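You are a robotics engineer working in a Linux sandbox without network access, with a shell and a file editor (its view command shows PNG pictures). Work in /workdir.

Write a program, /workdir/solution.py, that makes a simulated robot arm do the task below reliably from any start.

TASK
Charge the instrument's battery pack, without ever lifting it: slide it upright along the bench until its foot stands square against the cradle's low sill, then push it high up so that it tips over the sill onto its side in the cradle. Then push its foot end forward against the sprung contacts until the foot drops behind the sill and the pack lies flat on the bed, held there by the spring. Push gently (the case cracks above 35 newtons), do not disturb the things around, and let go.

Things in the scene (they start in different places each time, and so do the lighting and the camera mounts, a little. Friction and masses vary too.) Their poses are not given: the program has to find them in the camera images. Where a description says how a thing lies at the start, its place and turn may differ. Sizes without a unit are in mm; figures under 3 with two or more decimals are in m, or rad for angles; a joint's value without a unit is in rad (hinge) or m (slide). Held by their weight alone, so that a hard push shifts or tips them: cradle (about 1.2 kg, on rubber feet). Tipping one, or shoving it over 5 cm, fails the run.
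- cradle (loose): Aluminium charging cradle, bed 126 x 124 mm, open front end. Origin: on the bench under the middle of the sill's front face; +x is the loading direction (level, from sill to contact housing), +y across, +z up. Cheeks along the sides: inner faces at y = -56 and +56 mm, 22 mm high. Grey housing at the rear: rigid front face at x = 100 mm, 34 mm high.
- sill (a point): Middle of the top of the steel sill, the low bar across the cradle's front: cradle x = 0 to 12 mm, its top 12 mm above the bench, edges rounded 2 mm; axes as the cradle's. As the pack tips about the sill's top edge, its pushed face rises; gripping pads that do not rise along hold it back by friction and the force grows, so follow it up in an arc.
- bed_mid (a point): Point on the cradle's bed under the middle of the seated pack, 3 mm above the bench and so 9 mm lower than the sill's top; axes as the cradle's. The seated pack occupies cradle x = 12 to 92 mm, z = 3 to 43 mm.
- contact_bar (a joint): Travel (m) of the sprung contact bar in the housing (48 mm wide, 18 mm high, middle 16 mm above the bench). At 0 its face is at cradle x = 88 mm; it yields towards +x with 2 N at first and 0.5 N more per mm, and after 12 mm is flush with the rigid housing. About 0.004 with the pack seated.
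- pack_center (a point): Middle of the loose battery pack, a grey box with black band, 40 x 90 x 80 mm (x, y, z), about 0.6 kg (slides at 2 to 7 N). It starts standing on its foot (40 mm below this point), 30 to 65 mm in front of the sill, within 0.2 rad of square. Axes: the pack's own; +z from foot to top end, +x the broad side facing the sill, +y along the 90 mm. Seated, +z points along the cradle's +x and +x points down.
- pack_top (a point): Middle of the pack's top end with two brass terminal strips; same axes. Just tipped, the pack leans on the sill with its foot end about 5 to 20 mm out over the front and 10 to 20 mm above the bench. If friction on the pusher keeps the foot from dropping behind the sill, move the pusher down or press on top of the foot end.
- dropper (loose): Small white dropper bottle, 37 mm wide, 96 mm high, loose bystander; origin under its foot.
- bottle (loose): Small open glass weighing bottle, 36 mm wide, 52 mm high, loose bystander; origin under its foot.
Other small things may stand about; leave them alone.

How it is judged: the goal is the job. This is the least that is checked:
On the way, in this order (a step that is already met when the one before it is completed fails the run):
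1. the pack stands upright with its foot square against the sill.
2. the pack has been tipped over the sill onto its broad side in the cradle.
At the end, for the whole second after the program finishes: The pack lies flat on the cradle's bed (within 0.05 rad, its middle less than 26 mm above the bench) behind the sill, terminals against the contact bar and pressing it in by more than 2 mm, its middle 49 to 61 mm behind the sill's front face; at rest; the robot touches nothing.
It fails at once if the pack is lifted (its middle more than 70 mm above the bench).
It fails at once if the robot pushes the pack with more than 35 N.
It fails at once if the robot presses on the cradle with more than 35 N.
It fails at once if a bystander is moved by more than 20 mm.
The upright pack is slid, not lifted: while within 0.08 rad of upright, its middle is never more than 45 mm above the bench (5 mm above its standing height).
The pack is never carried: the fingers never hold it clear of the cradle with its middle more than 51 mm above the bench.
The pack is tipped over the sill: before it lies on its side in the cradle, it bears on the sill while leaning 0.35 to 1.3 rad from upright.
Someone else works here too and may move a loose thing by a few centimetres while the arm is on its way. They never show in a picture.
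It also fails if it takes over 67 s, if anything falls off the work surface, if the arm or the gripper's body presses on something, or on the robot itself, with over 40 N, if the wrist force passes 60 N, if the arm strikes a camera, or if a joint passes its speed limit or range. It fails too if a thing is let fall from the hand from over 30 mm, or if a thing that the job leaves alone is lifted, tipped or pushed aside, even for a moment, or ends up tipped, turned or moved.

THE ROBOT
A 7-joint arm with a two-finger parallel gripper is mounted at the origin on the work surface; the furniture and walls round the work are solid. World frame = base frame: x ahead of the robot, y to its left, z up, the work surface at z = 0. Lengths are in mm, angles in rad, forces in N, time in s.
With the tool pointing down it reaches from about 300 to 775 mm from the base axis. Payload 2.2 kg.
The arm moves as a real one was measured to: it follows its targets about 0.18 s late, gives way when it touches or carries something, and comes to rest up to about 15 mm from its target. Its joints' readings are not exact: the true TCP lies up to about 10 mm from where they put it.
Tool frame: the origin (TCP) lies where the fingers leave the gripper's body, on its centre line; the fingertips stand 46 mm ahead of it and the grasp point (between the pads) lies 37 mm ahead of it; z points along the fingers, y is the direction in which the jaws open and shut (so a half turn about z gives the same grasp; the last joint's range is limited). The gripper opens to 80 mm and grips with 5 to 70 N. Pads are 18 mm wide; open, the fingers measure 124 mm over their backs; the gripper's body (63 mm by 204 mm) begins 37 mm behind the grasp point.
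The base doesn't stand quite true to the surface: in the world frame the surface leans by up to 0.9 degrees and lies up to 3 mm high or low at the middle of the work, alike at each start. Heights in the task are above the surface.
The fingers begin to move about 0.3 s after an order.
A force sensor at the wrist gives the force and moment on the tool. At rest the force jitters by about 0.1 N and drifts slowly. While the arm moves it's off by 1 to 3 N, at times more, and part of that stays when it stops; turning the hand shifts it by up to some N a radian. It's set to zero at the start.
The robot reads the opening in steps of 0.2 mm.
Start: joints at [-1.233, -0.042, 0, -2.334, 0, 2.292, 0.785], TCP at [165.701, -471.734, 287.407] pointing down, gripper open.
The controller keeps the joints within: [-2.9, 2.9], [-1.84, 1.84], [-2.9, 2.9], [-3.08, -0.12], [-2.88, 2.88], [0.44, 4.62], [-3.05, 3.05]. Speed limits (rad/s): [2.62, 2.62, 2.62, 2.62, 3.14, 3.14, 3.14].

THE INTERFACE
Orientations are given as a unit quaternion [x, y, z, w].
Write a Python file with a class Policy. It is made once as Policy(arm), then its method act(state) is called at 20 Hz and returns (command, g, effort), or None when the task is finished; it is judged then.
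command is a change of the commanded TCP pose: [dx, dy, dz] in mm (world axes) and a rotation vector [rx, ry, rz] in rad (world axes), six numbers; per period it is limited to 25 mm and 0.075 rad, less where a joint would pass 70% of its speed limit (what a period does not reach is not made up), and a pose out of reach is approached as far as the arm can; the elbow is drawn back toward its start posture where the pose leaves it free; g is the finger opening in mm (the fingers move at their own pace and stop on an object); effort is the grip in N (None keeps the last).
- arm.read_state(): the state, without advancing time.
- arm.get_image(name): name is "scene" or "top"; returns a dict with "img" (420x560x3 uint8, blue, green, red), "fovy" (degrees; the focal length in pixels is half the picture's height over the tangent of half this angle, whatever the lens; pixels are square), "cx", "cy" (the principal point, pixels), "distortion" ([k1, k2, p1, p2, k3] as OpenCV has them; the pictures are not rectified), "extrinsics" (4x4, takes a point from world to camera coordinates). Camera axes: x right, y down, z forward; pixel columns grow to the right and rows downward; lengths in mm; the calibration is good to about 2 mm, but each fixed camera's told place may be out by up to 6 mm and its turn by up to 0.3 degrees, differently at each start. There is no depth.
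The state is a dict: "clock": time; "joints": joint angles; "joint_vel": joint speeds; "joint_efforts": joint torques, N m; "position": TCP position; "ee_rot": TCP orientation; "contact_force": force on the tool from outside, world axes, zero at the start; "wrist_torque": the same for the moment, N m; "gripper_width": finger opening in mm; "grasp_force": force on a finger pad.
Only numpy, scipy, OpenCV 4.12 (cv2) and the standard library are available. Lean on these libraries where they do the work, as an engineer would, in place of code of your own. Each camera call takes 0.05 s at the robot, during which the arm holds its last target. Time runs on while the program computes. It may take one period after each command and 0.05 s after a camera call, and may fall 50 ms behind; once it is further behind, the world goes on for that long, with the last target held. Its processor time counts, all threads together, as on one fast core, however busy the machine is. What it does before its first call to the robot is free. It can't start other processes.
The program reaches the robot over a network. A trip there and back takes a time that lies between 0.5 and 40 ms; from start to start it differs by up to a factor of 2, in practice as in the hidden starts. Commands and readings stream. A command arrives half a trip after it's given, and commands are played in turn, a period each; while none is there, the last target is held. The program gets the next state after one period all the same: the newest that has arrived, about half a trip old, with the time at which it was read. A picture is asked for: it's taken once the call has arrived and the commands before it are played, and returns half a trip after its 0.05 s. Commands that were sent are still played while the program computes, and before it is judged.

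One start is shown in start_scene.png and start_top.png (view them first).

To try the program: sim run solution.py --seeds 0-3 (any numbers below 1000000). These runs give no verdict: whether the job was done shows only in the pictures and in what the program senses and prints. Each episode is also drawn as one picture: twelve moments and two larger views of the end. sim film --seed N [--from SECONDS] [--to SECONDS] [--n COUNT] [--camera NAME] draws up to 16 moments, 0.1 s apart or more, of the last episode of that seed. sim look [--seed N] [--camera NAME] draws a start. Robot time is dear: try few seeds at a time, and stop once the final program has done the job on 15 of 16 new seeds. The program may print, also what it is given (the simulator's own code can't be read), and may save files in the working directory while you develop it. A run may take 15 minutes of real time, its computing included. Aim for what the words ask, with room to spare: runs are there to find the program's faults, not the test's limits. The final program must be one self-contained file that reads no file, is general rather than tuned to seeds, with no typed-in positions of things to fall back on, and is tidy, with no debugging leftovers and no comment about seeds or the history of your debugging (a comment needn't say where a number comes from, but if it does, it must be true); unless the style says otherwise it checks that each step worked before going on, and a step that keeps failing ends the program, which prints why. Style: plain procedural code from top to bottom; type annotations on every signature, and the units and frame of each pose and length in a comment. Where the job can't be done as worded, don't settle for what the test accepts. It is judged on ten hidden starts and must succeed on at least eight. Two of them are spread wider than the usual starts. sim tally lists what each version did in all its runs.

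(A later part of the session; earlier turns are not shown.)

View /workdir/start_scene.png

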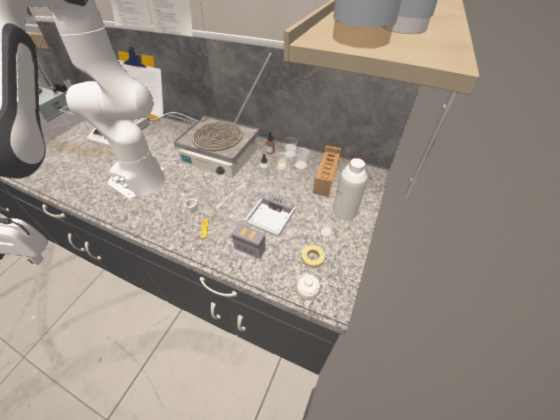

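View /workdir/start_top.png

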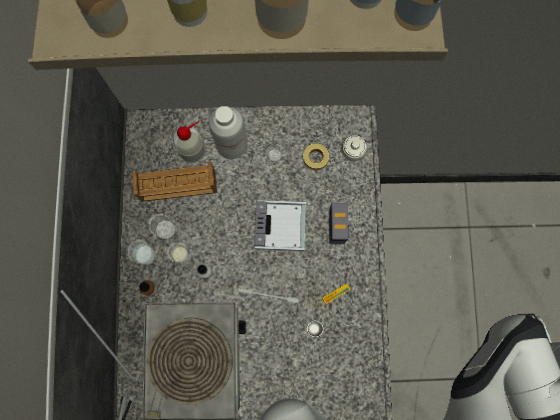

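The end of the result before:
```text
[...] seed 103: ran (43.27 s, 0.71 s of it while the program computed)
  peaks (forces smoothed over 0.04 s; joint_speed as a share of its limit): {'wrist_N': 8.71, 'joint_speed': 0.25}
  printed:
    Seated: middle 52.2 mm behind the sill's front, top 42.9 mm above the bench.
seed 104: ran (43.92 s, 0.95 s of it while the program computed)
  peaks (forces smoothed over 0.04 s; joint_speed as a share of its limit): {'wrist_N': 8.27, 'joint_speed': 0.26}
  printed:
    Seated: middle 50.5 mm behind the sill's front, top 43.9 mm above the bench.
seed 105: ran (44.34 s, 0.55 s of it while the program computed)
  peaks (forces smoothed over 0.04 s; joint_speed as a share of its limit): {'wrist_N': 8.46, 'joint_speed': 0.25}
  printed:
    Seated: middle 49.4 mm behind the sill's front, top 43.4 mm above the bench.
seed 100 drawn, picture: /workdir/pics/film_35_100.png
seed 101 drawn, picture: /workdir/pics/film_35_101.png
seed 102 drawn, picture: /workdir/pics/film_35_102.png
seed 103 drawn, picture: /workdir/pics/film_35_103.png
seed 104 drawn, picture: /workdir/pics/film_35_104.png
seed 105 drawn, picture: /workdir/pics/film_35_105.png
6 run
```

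```bash
cd /workdir; sim run solution.py --seeds 106-115 | grep -v 'printed\|drawn'; python3 - <<'E'
import cv2,glob,numpy as np
T=[];S=[]
for s in range(100,116):
    im=cv2.imread(glob.glob(f'pics/film_*_{s}.png')[0])[675:]
    a=cv2.resize(im[110:340,140:410],None,fx=1.7,fy=1.7,interpolation=cv2.INTER_CUBIC);cv2.putText(a,str(s),(5,20),0,.7,(0,255,255),2);T.append(a)
    S.append(cv2.resize(im[150:310,210:400,][:0] if 0 else im[150:310,810:1000],None,fx=2.4,fy=2.4,interpolation=cv2.INTER_CUBIC))
for n,O in(('z.png',T),('z2.png',S)):cv2.imwrite(n,cv2.convertScaleAbs(np.vstack([np.hstack(O[i:i+4]) for i in range(0,16,4)]),alpha=1.4))
E
```

View /workdir/z.png

View /workdir/z2.png

```text
seed 106: ran (43.68 s, 0.97 s of it while the program computed)
  peaks (forces smoothed over 0.04 s; joint_speed as a share of its limit): {'wrist_N': 9.29, 'joint_speed': 0.32}
    Seated: middle 50.4 mm behind the sill's front, top 43.4 mm above the bench.
seed 107: ran (44.82 s, 0.57 s of it while the program computed)
  peaks (forces smoothed over 0.04 s; joint_speed as a share of its limit): {'wrist_N': 8.62, 'joint_speed': 0.26}
    Seated: middle 50.1 mm behind the sill's front, top 43.1 mm above the bench.
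seed 108: ran (44.95 s, 0.62 s of it while the program computed)
  peaks (forces smoothed over 0.04 s; joint_speed as a share of its limit): {'wrist_N': 8.02, 'joint_speed': 0.26}
    Seated: middle 49.6 mm behind the sill's front, top 43.7 mm above the bench.
seed 109: ran (44.59 s, 0.59 s of it while the program computed)
  peaks (forces smoothed over 0.04 s; joint_speed as a share of its limit): {'wrist_N': 8.56, 'joint_speed': 0.27}
    Seated: middle 50.9 mm behind the sill's front, top 43.7 mm above the bench.
seed 110: ran (45.73 s, 0.84 s of it while the program computed)
  peaks (forces smoothed over 0.04 s; joint_speed as a share of its limit): {'wrist_N': 9.08, 'joint_speed': 0.29}
    Seated: middle 50.5 mm behind the sill's front, top 43.3 mm above the bench.
seed 111: ran (44.21 s, 0.72 s of it while the program computed)
  peaks (forces smoothed over 0.04 s; joint_speed as a share of its limit): {'wrist_N': 9.63, 'joint_speed': 0.29}
    Seated: middle 50.4 mm behind the sill's front, top 43.4 mm above the bench.
seed 112: ran (45.22 s, 1.02 s of it while the program computed)
  peaks (forces smoothed over 0.04 s; joint_speed as a share of its limit): {'wrist_N': 7.97, 'joint_speed': 0.29}
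    Seated: middle 50.3 mm behind the sill's front, top 44.0 mm above the bench.
seed 113: ran (45.02 s, 0.87 s of it while the program computed)
  peaks (forces smoothed over 0.04 s; joint_speed as a share of its limit): {'wrist_N': 8.95, 'joint_speed': 0.3}
    Seated: middle 50.9 mm behind the sill's front, top 43.6 mm above the bench.
seed 114: ran (44.38 s, 0.6 s of it while the program computed)
  peaks (forces smoothed over 0.04 s; joint_speed as a share of its limit): {'wrist_N': 8.4, 'joint_speed': 0.27}
    Seated: middle 51.1 mm behind the sill's front, top 43.2 mm above the bench.
seed 115: ran (46.83 s, 0.68 s of it while the program computed)
  peaks (forces smoothed over 0.04 s; joint_speed as a share of its limit): {'wrist_N': 10.12, 'joint_speed': 0.26}
    Seated: middle 51.5 mm behind the sill's front, top 43.1 mm above the bench.
10 run
```

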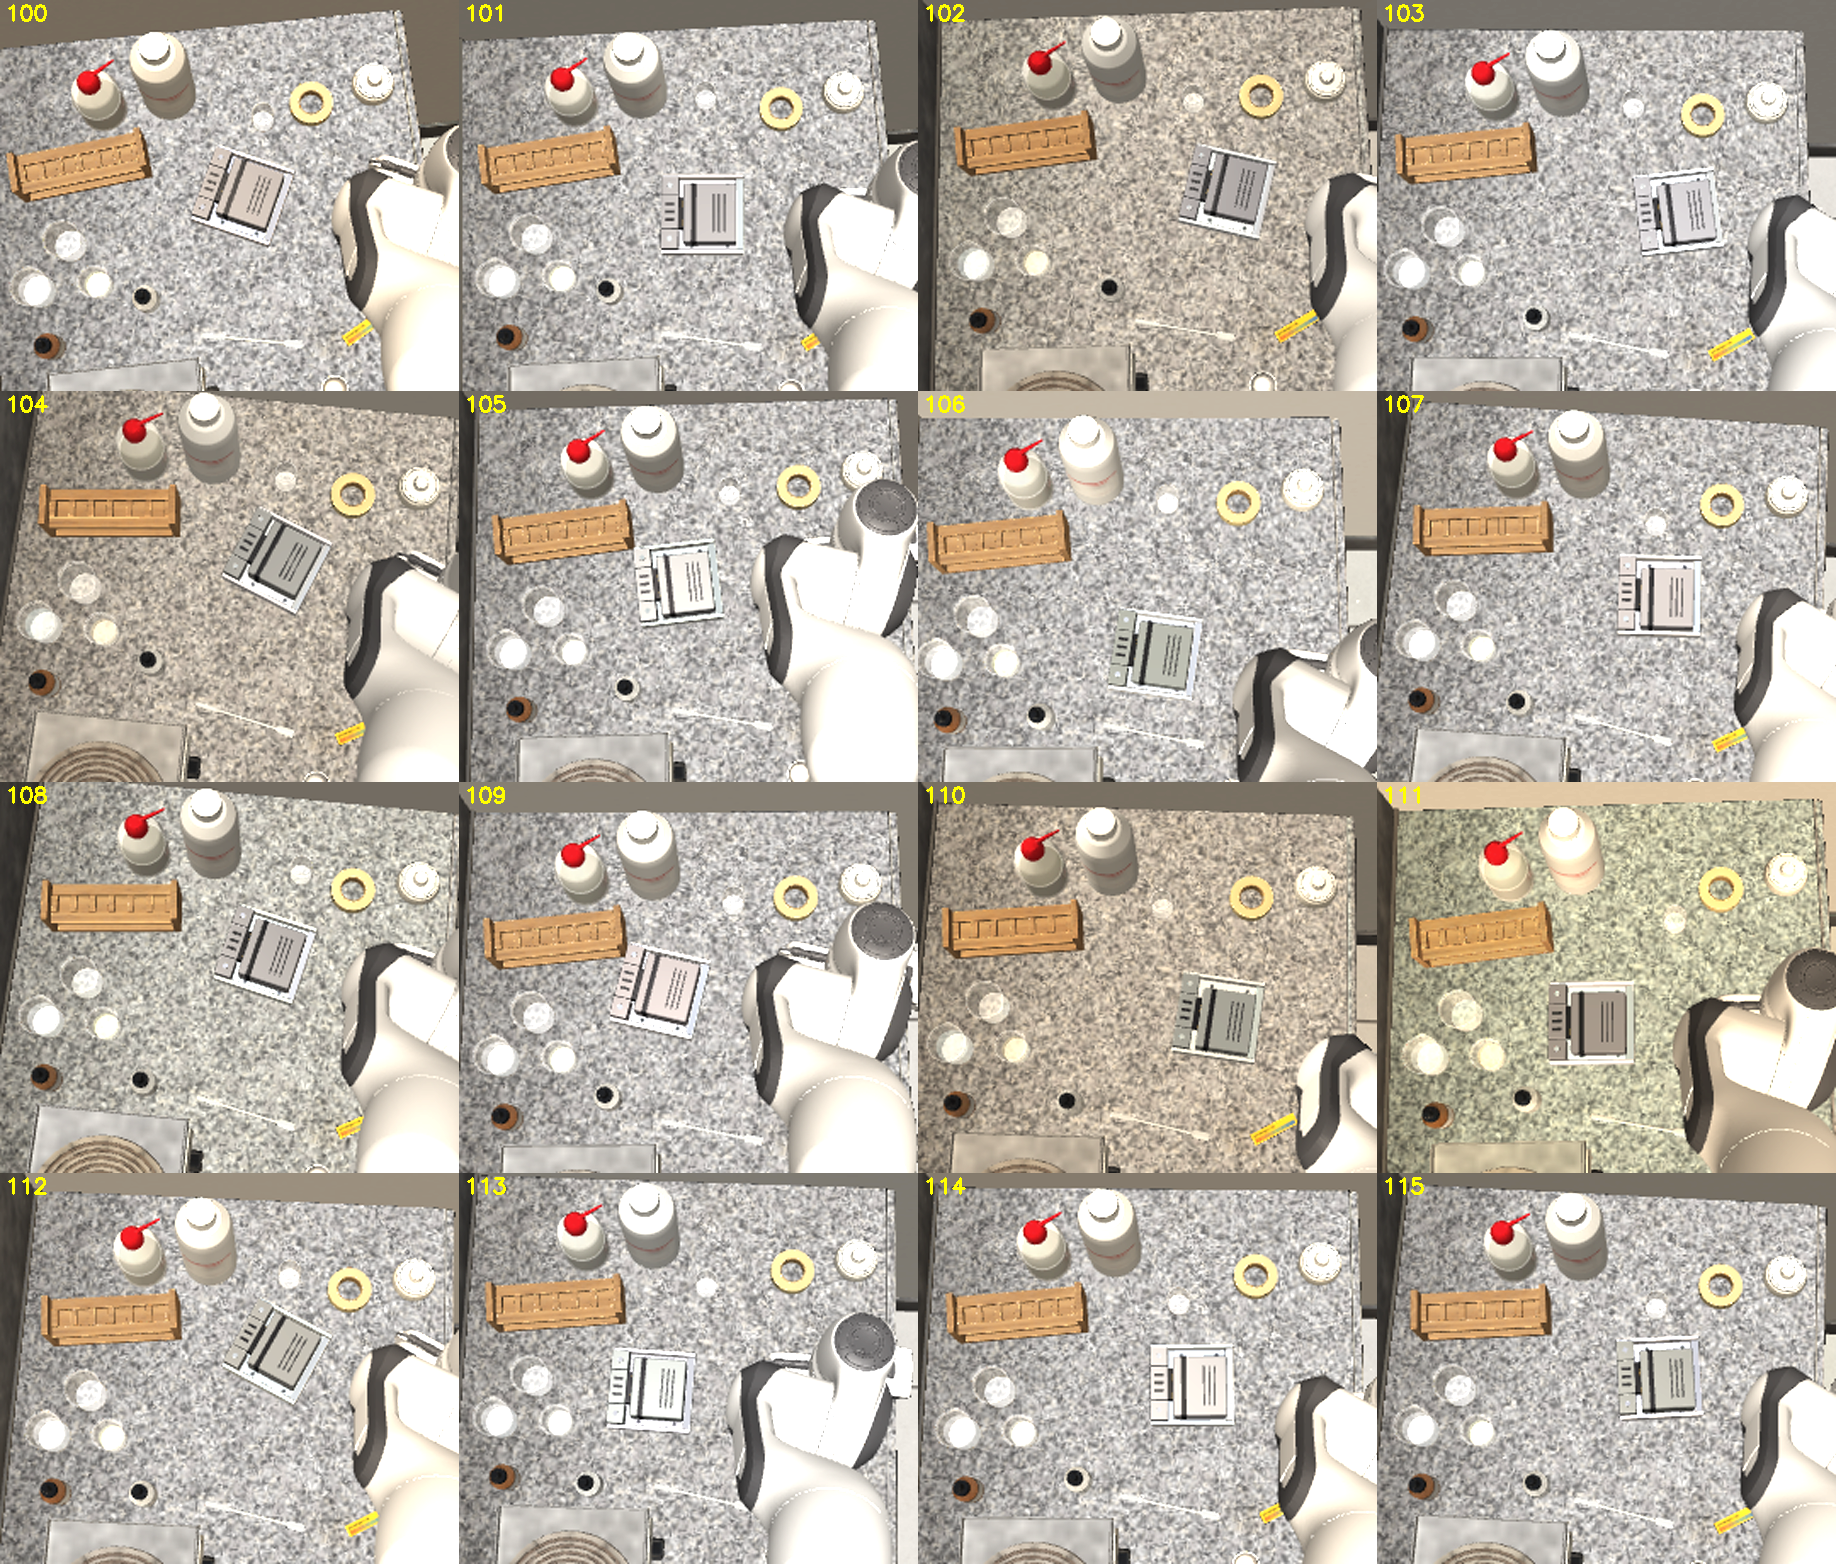

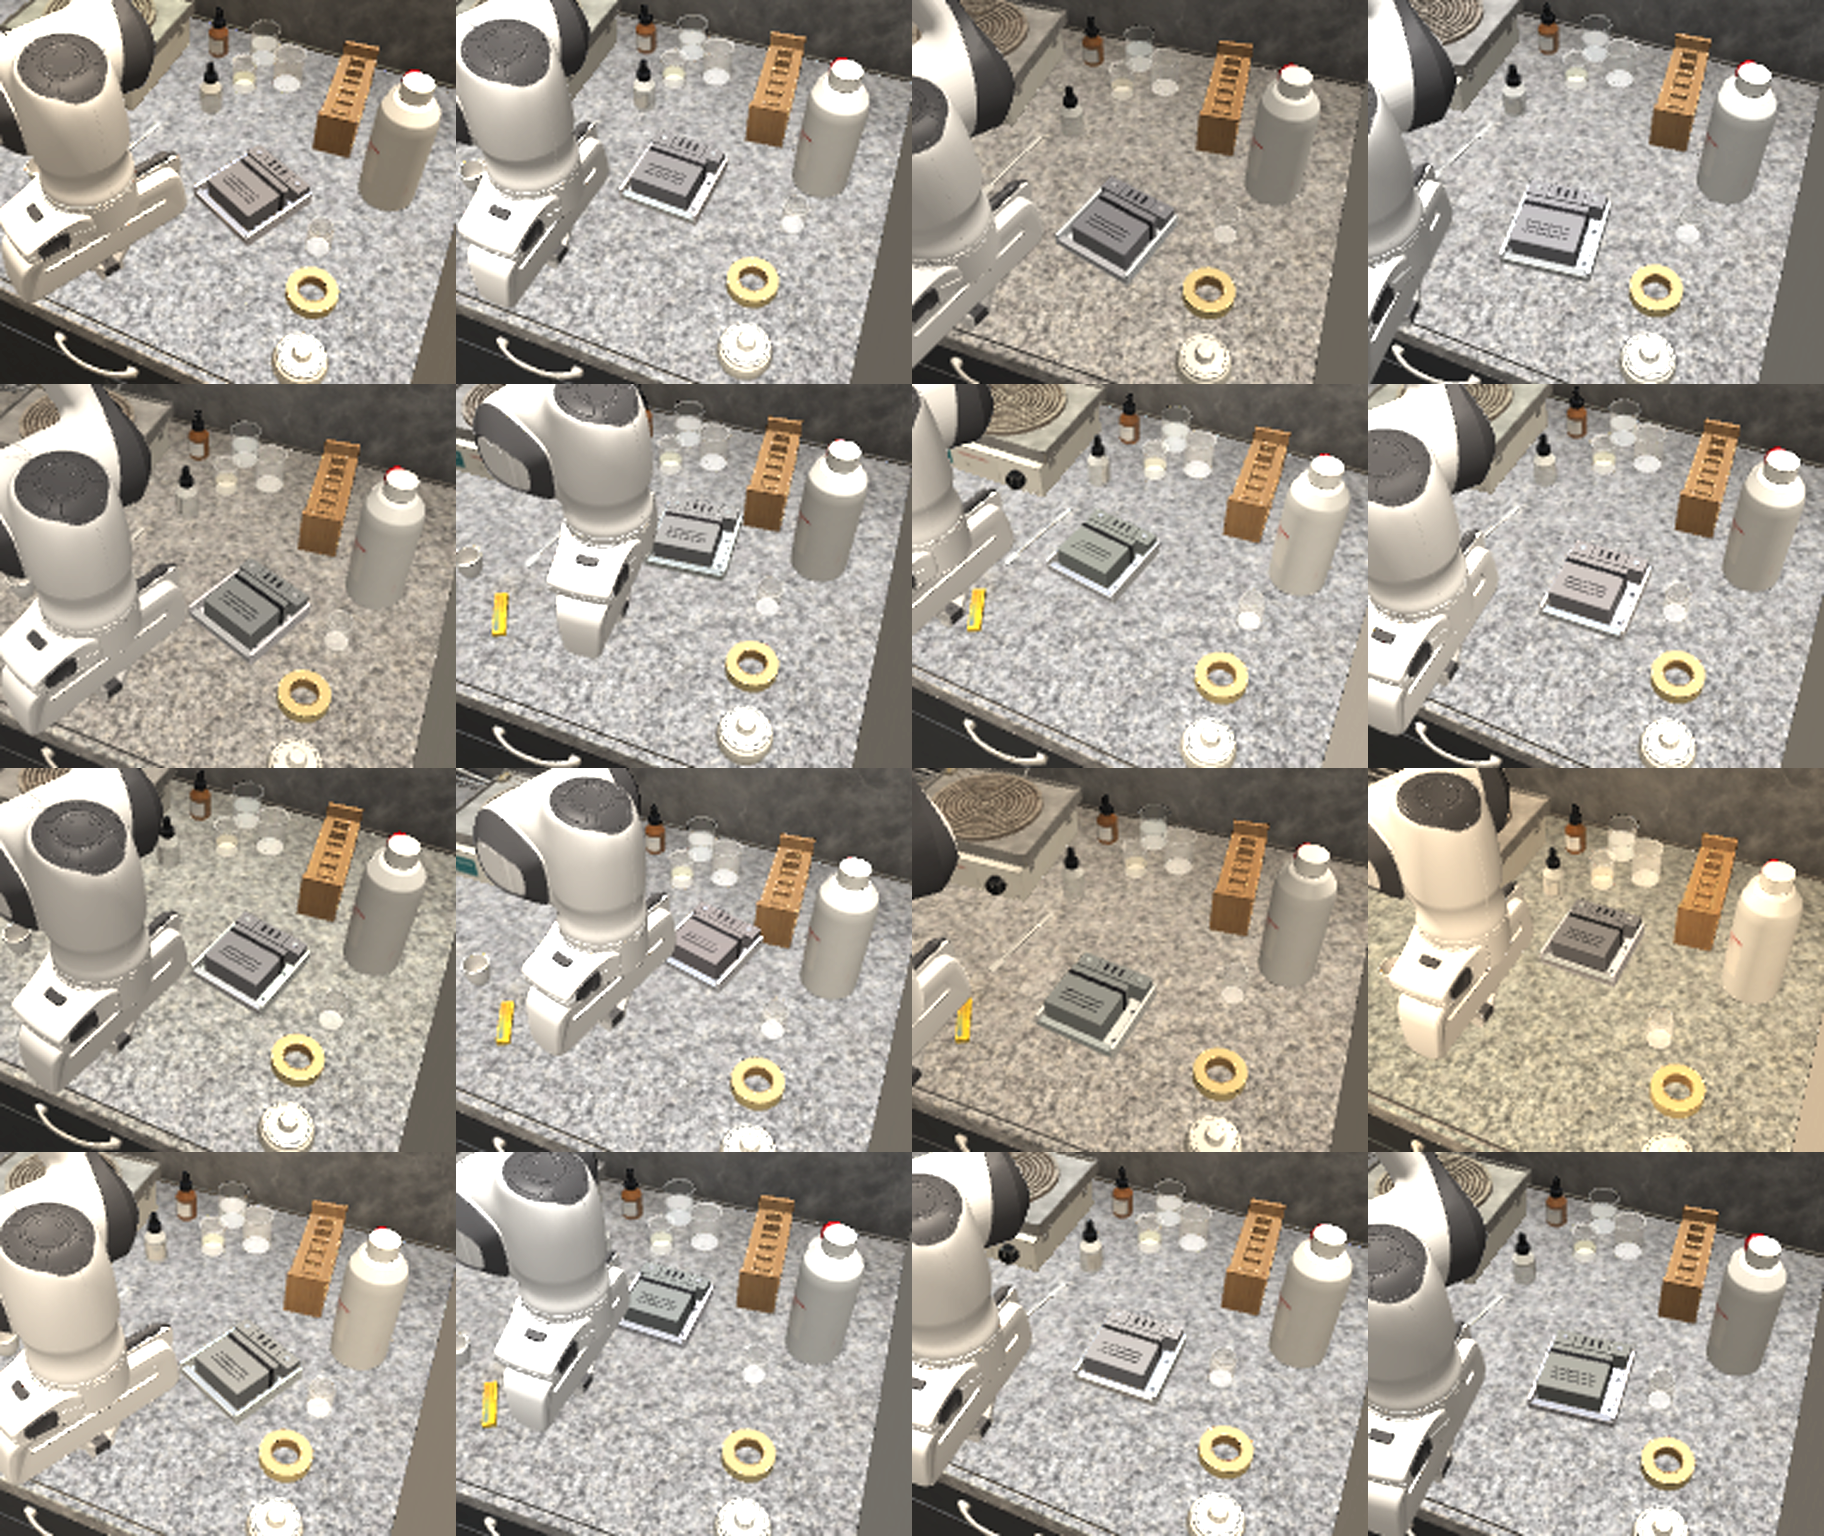

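```bash
cd /workdir; for s in $(seq 100 115); do sim film --seed $s --n 2 --camera top; done | awk '{print $2}' > f.txt; python3 - <<'E'
import cv2,numpy as np
O=[]
for f in open('f.txt').read().split():
    im=cv2.imread(f);h=im.shape[0];w=h*4//3
    if not O:print(im.shape)
    a,b=im[:,:w],im[:,w:2*w];d=np.clip(cv2.absdiff(a,b)*4.+b*.3,0,255).astype(np.uint8)
    d=cv2.resize(d[int(.25*h):int(.76*h),int(.23*w):int(.68*w)],(450,380));cv2.putText(d,f.split('_')[-1][:-4]+' '+f.split('_')[-2],(5,20),0,.6,(0,255,255),1);O.append(d)
cv2.imwrite('z.png',np.vstack([np.hstack(O[i:i+4]) for i in range(0,16,4)]))
E
md5sum solution.py; sim tally
```

View /workdir/z.png

```text
(450, 1200, 3)
b069fffd736c5fa43a24daac5773a7e0  solution.py
versions 1-1: 12 runs
version 2, exp1.py: 1 runs, on seeds 0; peak wrist force 7 N, highest fall 0 mm, largest shift of a thing to be left alone 0 mm
version 3, dev.py: 1 runs, on seeds 0; peak wrist force 25 N, highest fall 2 mm, largest shift of a thing to be left alone 0 mm
version 4, dev.py: 1 runs, on seeds 1; peak wrist force 10 N, highest fall 2 mm, largest shift of a thing to be left alone 0 mm
version 5, dev.py: 3 runs, on seeds 2-4; peak wrist force 14 N, highest fall 2 mm, largest shift of a thing to be left alone 0 mm
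version 6, dev.py: 4 runs, on seeds 5-8; peak wrist force 9 N, highest fall 3 mm, largest shift of a thing to be left alone 0 mm
version 7, dev.py: 1 runs, on seeds 11; peak wrist force 9 N, highest fall 2 mm, largest shift of a thing to be left alone 0 mm
version 8, dev.py: 1 runs, on seeds 10; peak wrist force 8 N, highest fall 0 mm, largest shift of a thing to be left alone 0 mm
version 9, dev.py: 1 runs, on seeds 9; peak wrist force 9 N, highest fall 2 mm, largest shift of a thing to be left alone 0 mm
version 10, dev.py: 1 runs, on seeds 10; peak wrist force 18 N, highest fall 2 mm, largest shift of a thing to be left alone 0 mm
version 11, dev.py: 1 runs, on seeds 10; peak wrist force 18 N, highest fall 2 mm, largest shift of a thing to be left alone 0 mm
version 12, dev.py: 2 runs, on seeds 0-1; peak wrist force 9 N, highest fall 3 mm, largest shift of a thing to be left alone 0 mm
version 13, solution.py as it stands: 16 runs, on seeds 100-115; peak wrist force 10 N, highest fall 4 mm, largest shift of a thing to be left alone 0 mm
```

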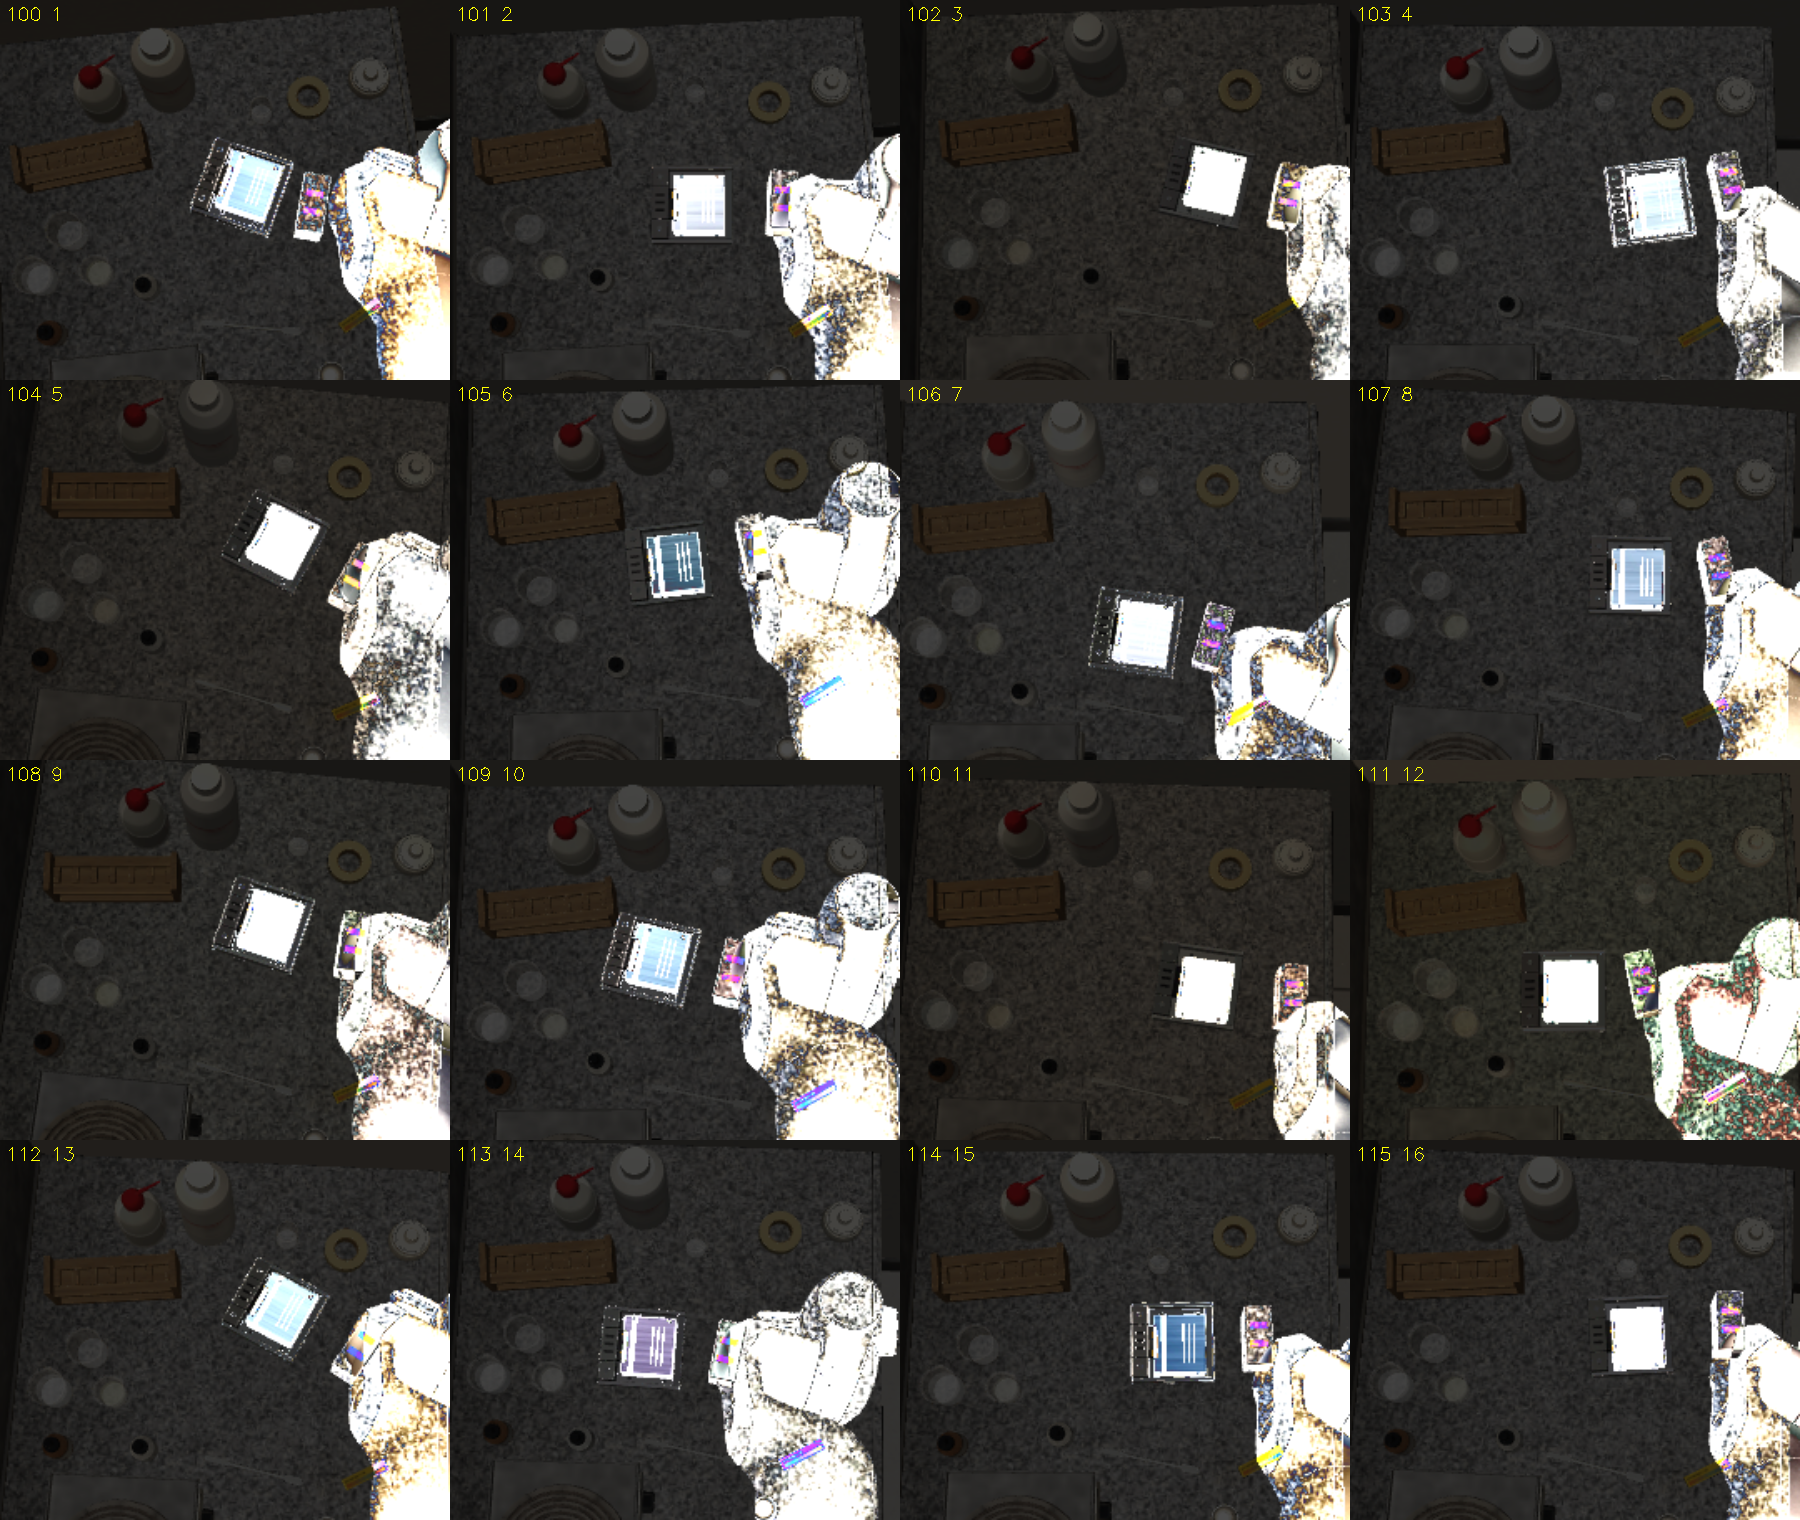

